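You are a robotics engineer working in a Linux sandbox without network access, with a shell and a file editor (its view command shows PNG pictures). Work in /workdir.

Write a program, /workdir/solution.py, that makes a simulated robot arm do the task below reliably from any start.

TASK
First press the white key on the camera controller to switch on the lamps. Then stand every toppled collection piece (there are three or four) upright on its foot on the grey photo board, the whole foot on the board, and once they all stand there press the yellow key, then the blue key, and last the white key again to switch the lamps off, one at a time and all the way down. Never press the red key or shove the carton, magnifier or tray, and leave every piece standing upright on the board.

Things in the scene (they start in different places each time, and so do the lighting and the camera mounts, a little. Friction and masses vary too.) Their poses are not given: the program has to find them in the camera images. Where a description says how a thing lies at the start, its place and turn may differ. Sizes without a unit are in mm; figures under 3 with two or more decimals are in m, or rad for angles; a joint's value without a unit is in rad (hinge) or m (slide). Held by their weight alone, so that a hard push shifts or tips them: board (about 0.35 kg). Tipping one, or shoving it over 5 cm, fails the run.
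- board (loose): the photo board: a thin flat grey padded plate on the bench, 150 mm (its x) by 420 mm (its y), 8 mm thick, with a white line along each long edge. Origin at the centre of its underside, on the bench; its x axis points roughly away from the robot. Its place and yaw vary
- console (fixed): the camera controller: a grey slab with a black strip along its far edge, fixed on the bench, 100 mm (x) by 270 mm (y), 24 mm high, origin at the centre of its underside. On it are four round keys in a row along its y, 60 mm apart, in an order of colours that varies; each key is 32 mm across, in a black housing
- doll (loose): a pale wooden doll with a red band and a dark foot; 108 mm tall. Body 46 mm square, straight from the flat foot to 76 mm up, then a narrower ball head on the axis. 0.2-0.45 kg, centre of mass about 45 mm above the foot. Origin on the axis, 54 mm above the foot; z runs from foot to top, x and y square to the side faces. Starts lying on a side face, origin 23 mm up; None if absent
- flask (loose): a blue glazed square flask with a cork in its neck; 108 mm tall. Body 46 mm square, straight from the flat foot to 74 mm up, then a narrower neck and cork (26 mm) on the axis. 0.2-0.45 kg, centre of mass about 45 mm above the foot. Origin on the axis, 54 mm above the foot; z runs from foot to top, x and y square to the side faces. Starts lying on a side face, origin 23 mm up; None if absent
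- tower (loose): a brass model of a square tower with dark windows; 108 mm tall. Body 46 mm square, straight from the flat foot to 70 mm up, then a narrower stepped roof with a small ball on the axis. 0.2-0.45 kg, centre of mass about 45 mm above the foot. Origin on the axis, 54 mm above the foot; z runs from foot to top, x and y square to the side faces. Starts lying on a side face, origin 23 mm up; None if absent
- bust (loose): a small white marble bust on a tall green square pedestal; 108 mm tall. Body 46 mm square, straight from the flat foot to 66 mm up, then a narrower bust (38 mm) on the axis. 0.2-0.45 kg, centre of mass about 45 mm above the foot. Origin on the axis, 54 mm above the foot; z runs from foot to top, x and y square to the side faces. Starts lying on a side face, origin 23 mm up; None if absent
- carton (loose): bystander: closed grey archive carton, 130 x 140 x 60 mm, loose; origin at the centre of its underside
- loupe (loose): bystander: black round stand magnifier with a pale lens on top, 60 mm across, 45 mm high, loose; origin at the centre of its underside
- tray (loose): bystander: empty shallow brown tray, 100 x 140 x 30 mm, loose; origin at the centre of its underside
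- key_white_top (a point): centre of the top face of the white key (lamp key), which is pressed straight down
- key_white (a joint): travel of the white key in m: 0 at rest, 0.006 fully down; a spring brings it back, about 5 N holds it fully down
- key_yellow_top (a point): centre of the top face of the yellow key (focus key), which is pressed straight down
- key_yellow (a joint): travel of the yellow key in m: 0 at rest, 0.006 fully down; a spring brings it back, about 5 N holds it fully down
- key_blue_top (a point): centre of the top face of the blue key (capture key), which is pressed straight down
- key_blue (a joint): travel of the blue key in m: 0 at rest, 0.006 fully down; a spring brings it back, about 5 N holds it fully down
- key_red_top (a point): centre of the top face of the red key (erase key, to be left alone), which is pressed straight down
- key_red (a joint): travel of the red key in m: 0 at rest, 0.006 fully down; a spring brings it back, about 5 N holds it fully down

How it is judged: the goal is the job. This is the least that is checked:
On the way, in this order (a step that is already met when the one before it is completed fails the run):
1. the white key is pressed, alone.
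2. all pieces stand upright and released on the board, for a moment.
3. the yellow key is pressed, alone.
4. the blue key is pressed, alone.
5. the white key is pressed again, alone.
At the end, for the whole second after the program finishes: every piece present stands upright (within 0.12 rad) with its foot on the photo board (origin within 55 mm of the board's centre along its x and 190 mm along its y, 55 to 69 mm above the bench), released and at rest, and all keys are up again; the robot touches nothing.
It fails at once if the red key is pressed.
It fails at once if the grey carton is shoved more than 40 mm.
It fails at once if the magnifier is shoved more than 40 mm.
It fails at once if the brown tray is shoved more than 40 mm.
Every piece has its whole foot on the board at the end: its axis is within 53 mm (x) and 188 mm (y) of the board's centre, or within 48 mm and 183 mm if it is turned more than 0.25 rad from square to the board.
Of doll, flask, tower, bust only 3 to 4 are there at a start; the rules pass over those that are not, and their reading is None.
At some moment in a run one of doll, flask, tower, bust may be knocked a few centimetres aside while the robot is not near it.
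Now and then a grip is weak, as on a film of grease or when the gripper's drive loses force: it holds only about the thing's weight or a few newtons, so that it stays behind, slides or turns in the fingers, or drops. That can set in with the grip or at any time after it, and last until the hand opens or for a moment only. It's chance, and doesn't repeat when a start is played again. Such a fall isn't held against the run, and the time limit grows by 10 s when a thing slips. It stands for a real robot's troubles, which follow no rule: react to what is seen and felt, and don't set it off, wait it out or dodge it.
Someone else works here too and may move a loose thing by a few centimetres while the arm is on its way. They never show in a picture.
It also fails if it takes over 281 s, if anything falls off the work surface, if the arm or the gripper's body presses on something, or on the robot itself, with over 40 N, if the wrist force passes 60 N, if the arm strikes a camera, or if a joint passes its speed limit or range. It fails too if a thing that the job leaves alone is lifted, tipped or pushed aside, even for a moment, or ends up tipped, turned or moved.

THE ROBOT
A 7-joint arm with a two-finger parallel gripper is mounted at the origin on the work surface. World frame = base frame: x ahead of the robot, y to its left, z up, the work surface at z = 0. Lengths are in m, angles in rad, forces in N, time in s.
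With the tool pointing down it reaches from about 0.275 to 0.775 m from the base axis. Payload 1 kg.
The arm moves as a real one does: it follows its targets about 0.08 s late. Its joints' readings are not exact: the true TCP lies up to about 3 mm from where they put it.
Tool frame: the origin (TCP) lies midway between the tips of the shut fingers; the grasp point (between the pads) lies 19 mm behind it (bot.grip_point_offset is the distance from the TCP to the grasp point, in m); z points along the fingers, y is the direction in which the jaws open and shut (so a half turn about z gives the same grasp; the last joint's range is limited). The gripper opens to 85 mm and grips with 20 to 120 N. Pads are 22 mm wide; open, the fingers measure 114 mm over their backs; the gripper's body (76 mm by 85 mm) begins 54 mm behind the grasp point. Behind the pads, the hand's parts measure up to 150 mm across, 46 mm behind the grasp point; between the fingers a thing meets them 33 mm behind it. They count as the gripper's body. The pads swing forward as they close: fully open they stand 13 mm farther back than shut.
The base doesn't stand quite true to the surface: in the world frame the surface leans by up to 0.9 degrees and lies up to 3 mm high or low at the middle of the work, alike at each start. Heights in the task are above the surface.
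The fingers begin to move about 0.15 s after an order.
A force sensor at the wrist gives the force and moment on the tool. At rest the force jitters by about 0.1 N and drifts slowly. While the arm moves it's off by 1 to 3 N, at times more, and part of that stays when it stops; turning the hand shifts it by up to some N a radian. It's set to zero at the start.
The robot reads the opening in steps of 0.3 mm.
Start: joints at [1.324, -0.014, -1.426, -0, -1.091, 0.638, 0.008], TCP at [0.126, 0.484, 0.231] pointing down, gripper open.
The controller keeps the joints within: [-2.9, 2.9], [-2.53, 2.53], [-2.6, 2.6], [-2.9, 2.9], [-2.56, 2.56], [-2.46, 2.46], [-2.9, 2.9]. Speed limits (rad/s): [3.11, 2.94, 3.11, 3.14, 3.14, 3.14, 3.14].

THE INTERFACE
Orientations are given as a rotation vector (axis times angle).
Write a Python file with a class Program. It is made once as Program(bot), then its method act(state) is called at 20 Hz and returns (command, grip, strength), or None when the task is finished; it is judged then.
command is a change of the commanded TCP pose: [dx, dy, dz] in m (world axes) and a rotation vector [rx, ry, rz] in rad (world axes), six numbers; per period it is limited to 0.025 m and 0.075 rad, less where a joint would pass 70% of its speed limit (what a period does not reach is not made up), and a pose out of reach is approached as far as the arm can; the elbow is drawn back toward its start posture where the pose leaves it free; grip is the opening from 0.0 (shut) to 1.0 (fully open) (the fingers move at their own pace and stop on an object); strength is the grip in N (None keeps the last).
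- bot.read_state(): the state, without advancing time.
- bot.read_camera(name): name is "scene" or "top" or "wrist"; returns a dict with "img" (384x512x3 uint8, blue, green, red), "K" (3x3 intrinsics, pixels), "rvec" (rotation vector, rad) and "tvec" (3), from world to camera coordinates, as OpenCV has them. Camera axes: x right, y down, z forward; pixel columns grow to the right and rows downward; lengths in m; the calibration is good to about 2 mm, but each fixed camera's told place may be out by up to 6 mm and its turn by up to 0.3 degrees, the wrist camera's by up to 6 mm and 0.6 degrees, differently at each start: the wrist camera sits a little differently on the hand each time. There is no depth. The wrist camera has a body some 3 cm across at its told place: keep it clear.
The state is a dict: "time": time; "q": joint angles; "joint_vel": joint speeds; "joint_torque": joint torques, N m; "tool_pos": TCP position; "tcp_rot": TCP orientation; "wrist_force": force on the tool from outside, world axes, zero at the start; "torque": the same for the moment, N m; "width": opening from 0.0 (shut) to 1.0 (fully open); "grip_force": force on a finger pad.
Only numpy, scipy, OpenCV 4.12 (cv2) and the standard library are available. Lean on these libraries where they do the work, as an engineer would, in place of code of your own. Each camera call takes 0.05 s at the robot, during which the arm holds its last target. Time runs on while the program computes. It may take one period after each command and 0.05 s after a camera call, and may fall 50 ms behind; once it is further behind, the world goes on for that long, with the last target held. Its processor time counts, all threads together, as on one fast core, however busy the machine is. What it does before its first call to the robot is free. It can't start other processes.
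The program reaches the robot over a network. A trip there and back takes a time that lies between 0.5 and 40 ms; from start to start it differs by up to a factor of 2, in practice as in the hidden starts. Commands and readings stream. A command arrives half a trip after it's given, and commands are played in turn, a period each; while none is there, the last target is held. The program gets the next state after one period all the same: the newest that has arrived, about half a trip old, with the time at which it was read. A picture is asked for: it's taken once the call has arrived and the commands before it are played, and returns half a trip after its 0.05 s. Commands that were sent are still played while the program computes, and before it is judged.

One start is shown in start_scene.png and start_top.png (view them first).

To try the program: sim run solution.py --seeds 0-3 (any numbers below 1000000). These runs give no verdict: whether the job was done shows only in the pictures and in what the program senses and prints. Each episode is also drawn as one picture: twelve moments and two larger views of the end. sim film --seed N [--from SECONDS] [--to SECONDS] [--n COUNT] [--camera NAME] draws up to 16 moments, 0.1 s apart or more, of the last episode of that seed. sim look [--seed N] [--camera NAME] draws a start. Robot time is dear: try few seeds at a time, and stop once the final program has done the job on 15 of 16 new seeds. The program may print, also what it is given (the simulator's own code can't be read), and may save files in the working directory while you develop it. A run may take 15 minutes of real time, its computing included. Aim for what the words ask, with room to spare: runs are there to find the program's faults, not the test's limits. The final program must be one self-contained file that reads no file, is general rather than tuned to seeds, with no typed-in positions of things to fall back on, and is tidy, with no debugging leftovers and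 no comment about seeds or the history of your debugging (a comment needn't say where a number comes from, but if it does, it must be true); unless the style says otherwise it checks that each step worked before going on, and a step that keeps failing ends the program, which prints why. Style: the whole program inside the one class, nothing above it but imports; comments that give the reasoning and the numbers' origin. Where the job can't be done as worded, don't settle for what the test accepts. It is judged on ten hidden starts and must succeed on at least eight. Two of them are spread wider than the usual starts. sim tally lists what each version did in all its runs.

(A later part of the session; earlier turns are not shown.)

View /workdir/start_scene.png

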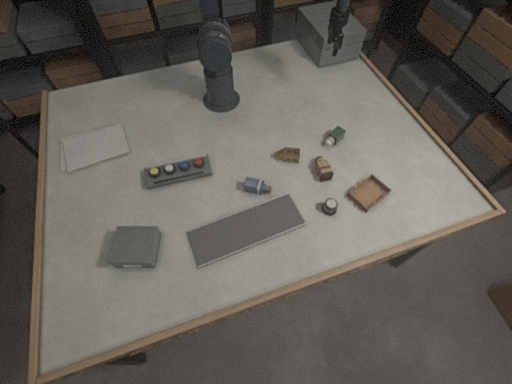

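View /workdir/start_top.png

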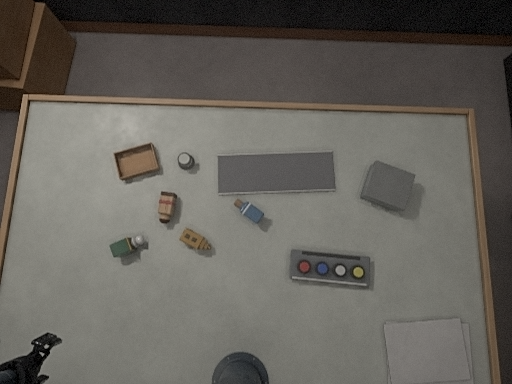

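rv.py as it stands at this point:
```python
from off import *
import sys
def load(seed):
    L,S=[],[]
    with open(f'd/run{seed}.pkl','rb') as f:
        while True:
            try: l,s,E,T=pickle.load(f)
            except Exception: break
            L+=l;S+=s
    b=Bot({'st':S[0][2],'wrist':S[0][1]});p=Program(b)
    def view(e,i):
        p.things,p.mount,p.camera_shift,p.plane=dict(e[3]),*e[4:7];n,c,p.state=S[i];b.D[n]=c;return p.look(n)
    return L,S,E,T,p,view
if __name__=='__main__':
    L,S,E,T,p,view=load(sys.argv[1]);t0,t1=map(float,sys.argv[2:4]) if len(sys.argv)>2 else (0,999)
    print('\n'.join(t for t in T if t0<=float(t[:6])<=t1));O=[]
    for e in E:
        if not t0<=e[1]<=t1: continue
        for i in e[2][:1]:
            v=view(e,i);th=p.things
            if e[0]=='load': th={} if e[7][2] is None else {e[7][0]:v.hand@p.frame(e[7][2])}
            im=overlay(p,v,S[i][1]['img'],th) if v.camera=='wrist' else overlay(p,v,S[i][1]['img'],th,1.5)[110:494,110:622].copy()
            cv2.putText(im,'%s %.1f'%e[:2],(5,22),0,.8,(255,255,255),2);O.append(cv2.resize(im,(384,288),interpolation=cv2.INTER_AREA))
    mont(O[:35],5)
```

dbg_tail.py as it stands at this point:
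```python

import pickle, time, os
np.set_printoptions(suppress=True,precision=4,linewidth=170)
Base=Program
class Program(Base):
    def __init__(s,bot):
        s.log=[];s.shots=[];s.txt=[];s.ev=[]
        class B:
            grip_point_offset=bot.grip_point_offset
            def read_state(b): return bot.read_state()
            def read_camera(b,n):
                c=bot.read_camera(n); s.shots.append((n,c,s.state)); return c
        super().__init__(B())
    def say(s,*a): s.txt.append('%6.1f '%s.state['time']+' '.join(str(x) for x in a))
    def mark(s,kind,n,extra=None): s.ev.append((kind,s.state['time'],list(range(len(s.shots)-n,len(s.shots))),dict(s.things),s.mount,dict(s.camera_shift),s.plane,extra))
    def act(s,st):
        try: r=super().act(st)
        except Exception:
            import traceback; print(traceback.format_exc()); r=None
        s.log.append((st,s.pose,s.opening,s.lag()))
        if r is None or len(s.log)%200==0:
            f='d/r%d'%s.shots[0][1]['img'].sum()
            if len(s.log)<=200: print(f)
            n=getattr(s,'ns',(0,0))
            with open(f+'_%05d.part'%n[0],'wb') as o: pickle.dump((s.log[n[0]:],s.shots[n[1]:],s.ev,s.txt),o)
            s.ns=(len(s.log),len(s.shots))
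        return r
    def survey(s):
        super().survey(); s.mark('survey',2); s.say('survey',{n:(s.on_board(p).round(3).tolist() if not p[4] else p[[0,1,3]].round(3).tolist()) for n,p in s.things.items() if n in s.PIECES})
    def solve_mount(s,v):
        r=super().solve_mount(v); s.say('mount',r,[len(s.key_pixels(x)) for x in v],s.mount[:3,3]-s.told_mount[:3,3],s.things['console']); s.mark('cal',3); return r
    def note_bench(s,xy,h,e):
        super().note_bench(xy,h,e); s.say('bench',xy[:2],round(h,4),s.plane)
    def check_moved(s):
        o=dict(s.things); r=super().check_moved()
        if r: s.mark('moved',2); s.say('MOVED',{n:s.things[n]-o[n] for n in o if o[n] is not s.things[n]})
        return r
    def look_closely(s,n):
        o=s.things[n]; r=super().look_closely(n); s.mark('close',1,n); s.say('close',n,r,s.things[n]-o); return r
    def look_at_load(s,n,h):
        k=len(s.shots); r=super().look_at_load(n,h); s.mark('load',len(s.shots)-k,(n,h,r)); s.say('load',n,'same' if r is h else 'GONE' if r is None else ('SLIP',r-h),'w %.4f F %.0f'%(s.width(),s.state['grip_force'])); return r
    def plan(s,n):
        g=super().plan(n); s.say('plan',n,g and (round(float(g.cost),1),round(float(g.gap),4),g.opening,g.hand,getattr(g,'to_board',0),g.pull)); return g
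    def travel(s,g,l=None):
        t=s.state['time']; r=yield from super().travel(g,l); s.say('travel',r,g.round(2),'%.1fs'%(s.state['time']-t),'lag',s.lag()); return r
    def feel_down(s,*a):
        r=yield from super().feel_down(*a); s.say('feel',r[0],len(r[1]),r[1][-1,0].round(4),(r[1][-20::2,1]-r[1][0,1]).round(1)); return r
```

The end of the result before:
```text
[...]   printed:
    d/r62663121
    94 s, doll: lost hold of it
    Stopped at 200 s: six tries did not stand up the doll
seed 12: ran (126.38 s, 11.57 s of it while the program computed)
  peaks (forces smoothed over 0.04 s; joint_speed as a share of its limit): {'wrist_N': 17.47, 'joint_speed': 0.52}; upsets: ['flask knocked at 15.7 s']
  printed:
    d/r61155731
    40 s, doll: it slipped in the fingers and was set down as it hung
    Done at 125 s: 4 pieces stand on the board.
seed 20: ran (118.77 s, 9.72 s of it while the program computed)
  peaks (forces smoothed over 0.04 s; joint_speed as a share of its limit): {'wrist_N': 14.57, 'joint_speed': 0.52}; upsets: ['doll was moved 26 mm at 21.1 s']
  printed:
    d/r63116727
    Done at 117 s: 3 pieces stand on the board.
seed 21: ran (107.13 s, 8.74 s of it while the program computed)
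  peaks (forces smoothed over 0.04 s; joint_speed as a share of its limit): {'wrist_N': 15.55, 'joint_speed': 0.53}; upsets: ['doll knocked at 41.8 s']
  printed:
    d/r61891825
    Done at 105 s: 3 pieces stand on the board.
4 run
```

```bash
cd /workdir; python3 rv.py 2 75 150 | cut -c1-170| sed 's/lag.*//'; grep drawn last.txt; cat > tr.py <<'E'
from rv import *
L,S,E,T,p,view=load(sys.argv[1])
for st,pose,op,lag in L[::2]:
    if float(sys.argv[2])<st['time']<float(sys.argv[3]): print(round(st['time'],2),pose.round(3),'w %.4f F %.0f'%(st['width']*.085,st['grip_force']),st['wrist_force'].round(1),lag[:3].round(3))
E
python3 tr.py 2 86 93; python3 tr.py 12 25 33
```

View /workdir/m.png

```text
  75.8 travel True [ 0.7   0.12  0.08 -0.9  -0.95] 3.0s 
  75.8 load tower same w 0.0449 F 78
  78.3 feel True 20 0.0562 [ 0.   0.   0.3  0.   0.1 -0.  -0.2 -0.4  2.3  4.9]
  78.3 load tower same w 0.0449 F 79
  78.3 bench [0.6971 0.1276] 0.0071 [0.0024 0.0048 0.0021]
  83.2 travel True [0.24 0.23 0.2  0.75 0.  ] 2.8s 
  83.2 survey {'doll': [0.603, 0.246, 0.959], 'flask': [-0.003, -0.134], 'bust': [-0.03, -0.014], 'tower': [-0.0, 0.136]}
  83.2 plan doll (16.7, 0.015, 0.076, array([0.6035, 0.2475, 0.0144, 0.9591, 0.3   ]), False, None)
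  86.5 travel True [0.62 0.27 0.11 0.96 0.3 ] 3.2s 
  86.5 close doll True [-0.0025  0.0008 -0.      6.2727  0.    ]
  86.5 plan doll (16.7, 0.015, 0.076, array([0.6009, 0.2484, 0.0144, 0.9486, 0.3   ]), False, None)
  92.0 load doll GONE w 0.0000 F 0
  96.3 travel True [0.24 0.23 0.2  0.75 0.  ] 1.9s 
  96.3 survey {'flask': [-0.003, -0.135], 'bust': [-0.03, -0.013], 'tower': [-0.0, 0.136], 'doll': [0.601, 0.246, 0.963]}
  96.3 plan doll (16.7, 0.015, 0.076, array([0.6023, 0.2477, 0.0144, 0.9625, 0.3   ]), False, None)
  99.5 travel True [0.61 0.27 0.11 0.96 0.3 ] 3.2s 
  99.5 close doll True [-0.0021  0.0005 -0.      6.2688  0.    ]
  99.5 plan doll (16.7, 0.015, 0.076, array([0.6002, 0.2482, 0.0144, 0.9482, 0.3   ]), False, None)
 104.9 load doll same w 0.0449 F 72
 107.0 travel True [0.44 0.1  0.04 1.8  0.3 ] 2.0s 
 107.0 load doll same w 0.0449 F 72
 110.0 feel True 32 0.0131 [-0.2 -0.5 -0.4 -0.6 -0.4 -0.7 -0.8 -0.3 -0.3  2.8]
 110.0 load doll same w 0.0449 F 73
 110.0 bench [0.4387 0.1004] 0.002 [0.0024 0.0049 0.002 ]
 114.1 travel True [0.24 0.23 0.2  0.75 0.  ] 2.0s 
 114.1 survey {'flask': [-0.003, -0.135], 'bust': [-0.031, -0.013], 'tower': [-0.001, 0.135], 'doll': [0.44, 0.1, 8.089]}
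 114.1 plan doll (14.8, 0.015, 0.076, array([0.4407, 0.0964, 0.0157, 1.8054, 0.6   ]), False, None)
 118.0 travel True [0.43 0.14 0.1  1.81 0.6 ] 3.9s 
 118.0 close doll True [-0.0003  0.0005 -0.     -0.0109  0.    ]
 118.0 plan doll (14.8, 0.015, 0.076, array([ 0.4404,  0.0969,  0.0157, -1.3471, -0.6   ]), False, None)
 124.1 travel True [ 0.43  0.14  0.1  -1.35 -0.6 ] 6.2s 
 124.1 close doll True [-0.001   0.0011 -0.      0.0048  0.    ]
 124.1 plan doll (14.8, 0.015, 0.076, array([0.4395, 0.098 , 0.0157, 1.7992, 0.6   ]), False, None)
 130.2 travel True [0.43 0.14 0.1  1.8  0.6 ] 6.1s 
 130.2 close doll True [ 0.0009 -0.0013  0.     -6.2876  0.    ]
 130.2 plan doll (14.8, 0.015, 0.076, array([0.4403, 0.0968, 0.0157, 1.7948, 0.6   ]), False, None)
 136.8 load doll same w 0.0449 F 72
 137.9 travel True [0.44 0.1  0.05 1.8  0.6 ] 1.1s 
 137.9 load doll same w 0.0449 F 72
 140.8 feel True 30 0.0163 [-0.3 -0.1 -0.6 -0.4 -0.6 -0.1 -0.2 -0.1 -0.   0.3]
 140.8 load doll same w 0.0449 F 72
 140.8 bench [0.4387 0.1004] 0.0028 [0.0025 0.0045 0.0023]
 144.8 travel True [0.24 0.23 0.2  0.75 0.  ] 1.8s 
 144.8 survey {'flask': [-0.002, -0.135], 'bust': [-0.03, -0.012], 'tower': [0.0, 0.136], 'doll': [0.439, 0.1, 8.049]}
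 144.8 plan doll (14.8, 0.015, 0.076, array([0.4399, 0.0966, 0.0159, 1.7661, 0.6   ]), False, None)
 148.6 travel True [0.43 0.14 0.1  1.77 0.6 ] 3.8s 
 148.6 close doll True [-0.      0.0001 -0.     -6.261   0.    ]
 148.6 plan doll (14.8, 0.015, 0.076, array([0.4399, 0.0967, 0.0159, 1.7883, 0.6   ]), False, None)
seed 2 drawn, picture: /workdir/pics/film_28_2.png
seed 12 drawn, picture: /workdir/pics/film_28_12.png
seed 20 drawn, picture: /workdir/pics/film_28_20.png
seed 21 drawn, picture: /workdir/pics/film_28_21.png
86.02 [0.615 0.266 0.111 0.959 0.299] w 0.0760 F 0 [ 0.9 -0.3 -0.7] [ 0.011 -0.003  0.   ]
86.12 [0.616 0.266 0.111 0.959 0.3  ] w 0.0760 F 0 [ 0.2  0.5 -0.9] [ 0.003 -0.004  0.003]
86.22 [0.616 0.266 0.111 0.959 0.3  ] w 0.0760 F 0 [-0.3 -0.1  0.6] [ 0.001 -0.003  0.003]
86.32 [0.616 0.266 0.111 0.959 0.3  ] w 0.0760 F 0 [0.  0.  0.3] [ 0.001 -0.002  0.002]
86.42 [0.616 0.266 0.111 0.959 0.3  ] w 0.0760 F 0 [ 0.2 -0.4  0.4] [ 0.    -0.002  0.   ]
87.66 [0.616 0.266 0.111 0.959 0.3  ] w 0.0760 F 0 [-0.  -0.3 -0.1] [-0.    -0.    -0.001]
87.76 [0.616 0.265 0.109 0.959 0.3  ] w 0.0760 F 0 [-0.1 -0.2 -0. ] [-0.001 -0.001 -0.002]
87.86 [0.614 0.263 0.104 0.958 0.3  ] w 0.0760 F 0 [0.2 0.2 0.2] [-0.002 -0.003 -0.007]
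87.96 [0.611 0.26  0.095 0.955 0.3  ] w 0.0760 F 0 [-0.2 -0.2  0.7] [-0.004 -0.004 -0.013]
88.06 [0.607 0.256 0.084 0.953 0.3  ] w 0.0760 F 0 [ 0.2 -0.   0.8] [-0.006 -0.006 -0.016]
88.16 [0.604 0.252 0.074 0.951 0.3  ] w 0.0760 F 0 [-0.7 -0.5 -0.4] [-0.006 -0.005 -0.015]
88.26 [0.602 0.25  0.068 0.949 0.3  ] w 0.0760 F 0 [-0.4 -1.  -0.4] [-0.004 -0.003 -0.011]
88.36 [0.601 0.249 0.065 0.949 0.3  ] w 0.0760 F 0 [ 0.4 -1.3 -0.2] [-0.002 -0.001 -0.005]
88.46 [0.601 0.248 0.064 0.949 0.3  ] w 0.0760 F 0 [-0.5 -0.3 -0.3] [-0.     0.001 -0.001]
88.56 [0.601 0.248 0.064 0.949 0.3  ] w 0.0760 F 0 [-0.  -0.6  0.2] [-0.001  0.001 -0.001]
88.66 [0.601 0.248 0.064 0.949 0.3  ] w 0.0760 F 0 [-0.3 -0.1  0.4] [-0.     0.    -0.001]
88.76 [0.601 0.248 0.064 0.949 0.3  ] w 0.0760 F 0 [-0.2 -0.3  0.4] [-0.     0.    -0.001]
88.86 [0.601 0.248 0.063 0.949 0.3  ] w 0.0760 F 0 [-0.2 -0.3  0.3] [-0.     0.    -0.001]
88.96 [0.601 0.248 0.06  0.949 0.3  ] w 0.0760 F 0 [-0.4 -0.4  0.3] [-0.    -0.    -0.004]
89.06 [0.601 0.248 0.055 0.949 0.3  ] w 0.0760 F 0 [-0.4  0.   0.8] [-0.001 -0.    -0.009]
89.16 [0.601 0.248 0.049 0.949 0.3  ] w 0.0760 F 0 [-0.6 -0.2  0.8] [-0.001 -0.001 -0.013]
89.26 [0.601 0.248 0.043 0.949 0.3  ] w 0.0760 F 0 [-0.1 -0.1  0.7] [-0.001 -0.001 -0.014]
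89.36 [0.601 0.248 0.037 0.949 0.3  ] w 0.0760 F 0 [-0.4 -0.1  0.1] [-0.001 -0.001 -0.012]
89.46 [0.601 0.248 0.031 0.949 0.3  ] w 0.0760 F 0 [ 0.3 -0.2 -0.2] [ 0.   -0.   -0.01]
89.56 [0.601 0.248 0.025 0.949 0.3  ] w 0.0760 F 0 [-0.7 -0.4  0. ] [ 0.    -0.    -0.009]
89.66 [0.601 0.248 0.02  0.949 0.3  ] w 0.0760 F 0 [-0.7 -0.2  0.3] [ 0.    -0.001 -0.008]
89.76 [0.601 0.248 0.016 0.949 0.3  ] w 0.0760 F 0 [-0.2 -0.3  0.9] [-0.    -0.    -0.006]
89.86 [0.601 0.248 0.015 0.949 0.3  ] w 0.0760 F 0 [ 0.2 -0.7  0.1] [ 0.    -0.    -0.003]
89.96 [0.601 0.248 0.014 0.949 0.3  ] w 0.0760 F 0 [-0.4 -0.7  0.2] [ 0.    -0.    -0.001]
90.06 [0.601 0.248 0.014 0.949 0.3  ] w 0.0760 F 0 [-0.1 -0.4  0.4] [ 0. -0. -0.]
90.16 [0.601 0.248 0.014 0.949 0.3  ] w 0.0760 F 0 [-0.2 -0.3  0.1] [ 0. -0. -0.]
90.26 [0.601 0.248 0.014 0.949 0.3  ] w 0.0760 F 0 [-0.3 -0.4  0.1] [-0. -0. -0.]
90.36 [0.601 0.248 0.014 0.949 0.3  ] w 0.0760 F 0 [-0.5 -0.2  0.3] [-0. -0. -0.]
90.46 [0.601 0.248 0.014 0.949 0.3  ] w 0.0656 F 0 [-0.4 -0.3  0.1] [-0. -0. -0.]
90.56 [0.601 0.248 0.014 0.949 0.3  ] w 0.0510 F 0 [-0.4 -0.3  0.4] [-0. -0. -0.]
90.66 [0.601 0.248 0.014 0.949 0.3  ] w 0.0449 F 74 [ 1.9  0.7 16.5] [-0. -0. -0.]
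90.76 [0.601 0.248 0.014 0.949 0.3  ] w 0.0449 F 74 [ 1.7  1.2 18.8] [-0. -0. -0.]
90.92 [0.601 0.248 0.015 0.949 0.3  ] w 0.0457 F 9 [-0.4 -0.2 -0. ] [-0. -0.  0.]
91.03 [0.601 0.248 0.019 0.949 0.3  ] w 0.0457 F 7 [ 0.4  0.  -0.1] [-0.    -0.     0.004]
91.12 [0.601 0.248 0.027 0.949 0.3  ] w 0.0457 F 7 [ 0.9 -0.3  0. ] [0.001 0.    0.012]
91.22 [0.601 0.248 0.038 0.949 0.3  ] w 0.0457 F 7 [-0.4 -0.9 -1.3] [0.002 0.001 0.021]
91.33 [0.601 0.248 0.05  0.949 0.3  ] w 0.0457 F 5 [-1.3  0.4 -1.6] [0.002 0.001 0.022]
91.42 [0.601 0.248 0.062 0.949 0.3  ] w 0.0454 F 7 [-1.3 -1.1 -1.2] [0.001 0.    0.018]
91.53 [0.601 0.248 0.072 0.949 0.3  ] w 0.0343 F 0 [-0.5 -0.1  0.6] [-0.001 -0.001  0.014]
91.62 [0.601 0.248 0.078 0.949 0.3  ] w 0.0183 F 0 [ 0.1 -0.5 -0.1] [-0.001 -0.001  0.008]
91.72 [0.601 0.248 0.079 0.949 0.3  ] w 0.0024 F 0 [-0.7 -0.   0.1] [-0.001 -0.001  0.002]
91.83 [0.601 0.248 0.079 0.949 0.3  ] w 0.0000 F 0 [-0.3 -0.1  0.3] [-0.001 -0.001 -0.001]
91.92 [0.601 0.248 0.079 0.949 0.3  ] w 0.0000 F 0 [-0.5 -0.4 -0.1] [-0.    -0.001 -0.001]
92.03 [0.601 0.248 0.079 0.949 0.3  ] w 0.0000 F 0 [-0.5 -0.3 -0.2] [-0.    -0.    -0.001]
92.12 [0.601 0.248 0.079 0.949 0.3  ] w 0.0000 F 0 [-0.6 -0.7 -0.4] [-0.    -0.    -0.001]
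92.22 [0.601 0.248 0.079 0.949 0.3  ] w 0.0011 F 0 [-0.2 -0.5 -0.2] [-0.     0.    -0.001]
92.33 [0.601 0.248 0.079 0.949 0.3  ] w 0.0035 F 0 [-0.1 -0.4 -0.1] [-0.     0.    -0.001]
92.42 [0.601 0.248 0.079 0.949 0.3  ] w 0.0058 F 0 [ 0.1 -0.4 -0.2] [-0.     0.    -0.001]
92.53 [0.601 0.248 0.079 0.949 0.3  ] w 0.0167 F 0 [-0.2 -0.2 -0.1] [-0.    -0.    -0.001]
92.62 [0.601 0.248 0.079 0.949 0.3  ] w 0.0316 F 0 [-0.1 -0.2  0.1] [-0.    -0.001 -0.001]
92.72 [0.601 0.248 0.079 0.949 0.3  ] w 0.0465 F 0 [ 0.  -0.3  0.1] [-0.001 -0.001 -0.001]
92.83 [0.601 0.248 0.079 0.949 0.3  ] w 0.0611 F 0 [-0.4 -0.1  0.1] [-0.    -0.    -0.001]
92.92 [0.601 0.248 0.079 0.949 0.3  ] w 0.0749 F 0 [-0.2 -0.2  0.2] [-0.    -0.    -0.001]
25.01 [ 0.462  0.497  0.059  0.109 -0.76 ] w 0.0760 F 0 [ 0.9  2.  -0.1] [-0.001 -0.001 -0.007]
25.11 [ 0.462  0.497  0.054  0.109 -0.76 ] w 0.0760 F 0 [0.5 1.8 0.2] [-0.001 -0.001 -0.011]
25.21 [ 0.462  0.497  0.048  0.109 -0.76 ] w 0.0760 F 0 [ 1.3  2.1 -0.7] [-0.002 -0.    -0.012]
25.31 [ 0.462  0.497  0.042  0.109 -0.76 ] w 0.0760 F 0 [ 1.2  1.5 -0.2] [-0.002 -0.001 -0.012]
25.41 [ 0.462  0.497  0.036  0.109 -0.76 ] w 0.0760 F 0 [ 1.4  1.9 -0.2] [-0.001 -0.002 -0.012]
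25.51 [ 0.462  0.497  0.03   0.109 -0.76 ] w 0.0760 F 0 [0.3 1.7 0.8] [-0.001 -0.001 -0.011]
25.61 [ 0.462  0.497  0.024  0.109 -0.76 ] w 0.0760 F 0 [1.1 2.1 0.1] [-0.   -0.   -0.01]
25.71 [ 0.462  0.497  0.019  0.109 -0.76 ] w 0.0760 F 0 [ 0.8  2.3 -0.1] [-0.    -0.    -0.008]
25.81 [ 0.462  0.497  0.016  0.109 -0.76 ] w 0.0760 F 0 [ 0.6  2.1 -0.1] [-0.    -0.    -0.005]
25.91 [ 0.462  0.497  0.016  0.109 -0.76 ] w 0.0760 F 0 [ 0.7  2.3 -0.2] [-0.    -0.    -0.002]
26.01 [ 0.462  0.497  0.016  0.109 -0.76 ] w 0.0760 F 0 [ 0.8  2.  -0.2] [-0. -0. -0.]
26.11 [ 0.462  0.497  0.016  0.109 -0.76 ] w 0.0760 F 0 [ 1.2  1.8 -0.2] [ 0. -0. -0.]
26.21 [ 0.462  0.497  0.016  0.109 -0.76 ] w 0.0760 F 0 [1.1 1.7 0.1] [ 0.    -0.001 -0.   ]
26.31 [ 0.462  0.497  0.016  0.109 -0.76 ] w 0.0760 F 0 [0.9 1.7 0.1] [ 0.    -0.001 -0.   ]
26.41 [ 0.462  0.497  0.016  0.109 -0.76 ] w 0.0736 F 0 [ 1.1  1.7 -0.5] [ 0.    -0.001 -0.   ]
26.51 [ 0.462  0.497  0.016  0.109 -0.76 ] w 0.0598 F 0 [ 1.   1.8 -0.2] [ 0. -0. -0.]
26.61 [ 0.462  0.497  0.016  0.109 -0.76 ] w 0.0452 F 68 [ 0.2 -1.1 20.7] [ 0. -0. -0.]
26.71 [ 0.462  0.497  0.016  0.109 -0.76 ] w 0.0452 F 72 [1.4 3.  3.1] [ 0. -0. -0.]
26.89 [ 0.462  0.497  0.016  0.109 -0.76 ] w 0.0452 F 72 [0.6 3.5 5.9] [ 0. -0. -0.]
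26.99 [ 0.462  0.497  0.018  0.109 -0.76 ] w 0.0452 F 72 [0.8 3.7 6. ] [ 0.    -0.     0.002]
27.09 [ 0.462  0.497  0.024  0.109 -0.76 ] w 0.0452 F 72 [0.8 3.8 3.7] [0.    0.    0.008]
27.19 [ 0.462  0.497  0.034  0.109 -0.76 ] w 0.0452 F 72 [ 0.8  2.1 -3.8] [0.    0.002 0.017]
27.29 [ 0.462  0.497  0.046  0.109 -0.76 ] w 0.0452 F 72 [ 0.7  1.4 -5.1] [0.002 0.003 0.024]
27.39 [ 0.462  0.497  0.058  0.109 -0.76 ] w 0.0452 F 72 [ 1.4  2.4 -4.3] [0.001 0.002 0.022]
27.49 [ 0.462  0.497  0.069  0.109 -0.76 ] w 0.0452 F 72 [ 0.5  2.2 -3.4] [-0.    -0.     0.017]
27.59 [ 0.462  0.497  0.077  0.109 -0.76 ] w 0.0452 F 72 [-0.5  2.3 -3.6] [-0.    -0.001  0.011]
27.69 [ 0.462  0.497  0.08   0.109 -0.76 ] w 0.0452 F 72 [ 0.3  1.9 -3.6] [-0.    -0.001  0.005]
27.79 [ 0.462  0.497  0.081  0.109 -0.76 ] w 0.0452 F 72 [ 0.6  2.1 -3.4] [-0.    -0.001 -0.   ]
27.89 [ 0.462  0.497  0.081  0.109 -0.76 ] w 0.0452 F 72 [ 0.4  1.7 -4.2] [-0.    -0.001 -0.001]
27.99 [ 0.462  0.497  0.081  0.109 -0.76 ] w 0.0452 F 72 [ 0.9  1.9 -3.9] [-0.    -0.001 -0.001]
28.18 [ 0.462  0.497  0.081  0.109 -0.76 ] w 0.0452 F 72 [ 0.9  1.8 -3.9] [-0.    -0.001 -0.001]
28.27 [ 0.462  0.497  0.083  0.109 -0.76 ] w 0.0452 F 72 [ 0.8  1.8 -4. ] [-0.    -0.001  0.001]
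28.38 [ 0.462  0.496  0.087  0.11  -0.759] w 0.0452 F 72 [ 1.1  1.8 -3.6] [ 0.    -0.001  0.006]
28.48 [ 0.462  0.493  0.095  0.114 -0.754] w 0.0452 F 72 [ 0.7  1.6 -4.5] [ 0.001 -0.002  0.012]
28.57 [ 0.462  0.487  0.104  0.126 -0.74 ] w 0.0452 F 72 [ 0.4  1.6 -4.7] [ 0.001 -0.009  0.015]
28.68 [ 0.461  0.474  0.112  0.147 -0.715] w 0.0452 F 72 [ 0.4  2.6 -4.1] [ 0.    -0.019  0.011]
28.77 [ 0.46   0.457  0.116  0.177 -0.681] w 0.0452 F 72 [ 2.1  3.8 -2.2] [-0.001 -0.029  0.004]
28.88 [ 0.459  0.436  0.118  0.213 -0.639] w 0.0452 F 72 [ 0.8  3.2 -3.1] [-0.001 -0.035 -0.001]
28.98 [ 0.458  0.414  0.118  0.252 -0.594] w 0.0454 F 30 [ 1.1  1.9 -2. ] [-0.001 -0.037 -0.004]
29.07 [ 0.456  0.391  0.118  0.291 -0.549] w 0.0449 F 74 [ 1.   2.  -3.4] [-0.001 -0.037 -0.005]
29.18 [ 0.455  0.368  0.118  0.33  -0.504] w 0.0449 F 74 [-0.4  0.7 -2.9] [-0.002 -0.036 -0.005]
29.27 [ 0.454  0.346  0.118  0.369 -0.459] w 0.0449 F 74 [ 2.6  0.8 -4.4] [-0.002 -0.036 -0.005]
29.38 [ 0.453  0.323  0.118  0.408 -0.414] w 0.0449 F 74 [ 0.7  1.5 -2.9] [-0.003 -0.036 -0.005]
29.48 [ 0.451  0.301  0.118  0.447 -0.368] w 0.0449 F 74 [-0.2  2.  -2.7] [-0.003 -0.037 -0.005]
29.57 [ 0.45   0.278  0.118  0.486 -0.323] w 0.0449 F 74 [ 0.1  2.1 -4.7] [-0.001 -0.035 -0.002]
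29.68 [ 0.449  0.255  0.118  0.525 -0.278] w 0.0449 F 74 [-0.4  0.7 -4.9] [-0.    -0.034 -0.001]
29.77 [ 0.448  0.233  0.118  0.564 -0.233] w 0.0449 F 74 [-0.   1.4 -4. ] [-0.001 -0.034 -0.002]
29.88 [ 0.446  0.21   0.118  0.604 -0.188] w 0.0449 F 74 [-0.4  1.5 -3.1] [-0.002 -0.035 -0.005]
29.98 [ 0.445  0.188  0.118  0.643 -0.142] w 0.0449 F 74 [ 0.7  0.9 -3.9] [-0.003 -0.035 -0.006]
30.07 [ 0.444  0.165  0.118  0.682 -0.097] w 0.0449 F 74 [-0.2  2.1 -4. ] [-0.003 -0.035 -0.005]
30.18 [ 0.444  0.143  0.118  0.721 -0.052] w 0.0449 F 74 [-1.   2.8 -4.1] [-0.001 -0.035 -0.005]
30.27 [ 0.446  0.121  0.118  0.759 -0.007] w 0.0449 F 74 [-0.7  0.7 -5.5] [ 0.002 -0.037 -0.005]
30.38 [0.451 0.101 0.118 0.798 0.037] w 0.0449 F 74 [-1.2 -0.2 -3. ] [ 0.006 -0.035 -0.005]
30.48 [0.46  0.081 0.118 0.835 0.08 ] w 0.0449 F 74 [-1.   1.5 -3.1] [ 0.012 -0.033 -0.005]
30.57 [0.472 0.062 0.118 0.873 0.124] w 0.0449 F 74 [-2.1 -0.2 -4.2] [ 0.018 -0.031 -0.005]
30.68 [0.485 0.044 0.118 0.91  0.167] w 0.0449 F 74 [-0.5  0.4 -3.8] [ 0.021 -0.031 -0.005]
30.77 [0.499 0.026 0.118 0.947 0.21 ] w 0.0449 F 74 [-0.6  1.  -3.7] [ 0.022 -0.031 -0.005]
30.88 [0.513 0.008 0.118 0.984 0.253] w 0.0449 F 74 [ 0.7  1.1 -5.2] [ 0.021 -0.031 -0.005]
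30.98 [ 0.527 -0.01   0.118  1.022  0.296] w 0.0449 F 74 [-1.4  0.3 -4.4] [ 0.021 -0.031 -0.005]
31.07 [ 0.54  -0.028  0.118  1.059  0.339] w 0.0449 F 74 [-0.9  0.1 -1.7] [ 0.021 -0.031 -0.005]
31.18 [ 0.554 -0.046  0.118  1.096  0.382] w 0.0449 F 74 [-0.   1.8 -2.5] [ 0.021 -0.031 -0.005]
31.27 [ 0.568 -0.064  0.118  1.133  0.425] w 0.0449 F 74 [-0.   1.2 -2.4] [ 0.021 -0.031 -0.005]
31.38 [ 0.582 -0.082  0.118  1.17   0.468] w 0.0449 F 74 [-1.3 -0.2 -1.9] [ 0.021 -0.031 -0.005]
31.48 [ 0.595 -0.1    0.118  1.208  0.511] w 0.0449 F 74 [-0.4  1.2 -1.8] [ 0.021 -0.031 -0.005]
31.57 [ 0.609 -0.118  0.118  1.245  0.554] w 0.0449 F 74 [-1.9 -1.2 -1.5] [ 0.02  -0.031 -0.005]
31.68 [ 0.623 -0.136  0.118  1.282  0.597] w 0.0449 F 74 [-0.  -0.3 -2.5] [ 0.02  -0.031 -0.005]
31.77 [ 0.636 -0.154  0.118  1.319  0.64 ] w 0.0449 F 74 [ 0.1 -1.1 -3. ] [ 0.02  -0.031 -0.005]
31.88 [ 0.65  -0.172  0.118  1.356  0.683] w 0.0449 F 74 [-0.1  0.3 -3.2] [ 0.02  -0.031 -0.005]
31.98 [ 0.663 -0.189  0.117  1.392  0.724] w 0.0449 F 74 [-0.8 -0.5 -3.3] [ 0.02  -0.03  -0.006]
32.08 [ 0.675 -0.204  0.113  1.423  0.76 ] w 0.0449 F 74 [ 0.3 -0.1 -2.3] [ 0.017 -0.027 -0.009]
32.17 [ 0.683 -0.215  0.106  1.445  0.786] w 0.0449 F 74 [-0.7 -1.  -1.7] [ 0.015 -0.022 -0.015]
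32.27 [ 0.688 -0.222  0.097  1.459  0.802] w 0.0449 F 74 [-0.  -1.6 -0.9] [ 0.01  -0.015 -0.019]
32.38 [ 0.69  -0.225  0.088  1.465  0.809] w 0.0449 F 74 [-0.3 -0.7 -3.3] [ 0.005 -0.009 -0.019]
32.48 [ 0.691 -0.225  0.082  1.467  0.811] w 0.0449 F 74 [-0.  -1.3 -3.1] [ 0.002 -0.004 -0.014]
32.58 [ 0.691 -0.225  0.079  1.467  0.811] w 0.0449 F 74 [-0.4 -0.2 -3.7] [-0.    -0.002 -0.008]
32.67 [ 0.691 -0.225  0.078  1.467  0.811] w 0.0449 F 74 [-0.5 -0.2 -2.9] [-0.001 -0.001 -0.004]
32.77 [ 0.691 -0.225  0.078  1.467  0.811] w 0.0449 F 74 [-0.7 -0.4 -2.6] [-0.001 -0.001 -0.003]
32.88 [ 0.691 -0.225  0.078  1.467  0.811] w 0.0449 F 74 [-0.4 -0.3 -2.8] [-0.001 -0.001 -0.003]
32.98 [ 0.691 -0.225  0.078  1.467  0.811] w 0.0449 F 74 [-0.6 -0.2 -2.9] [-0.001 -0.001 -0.002]
```

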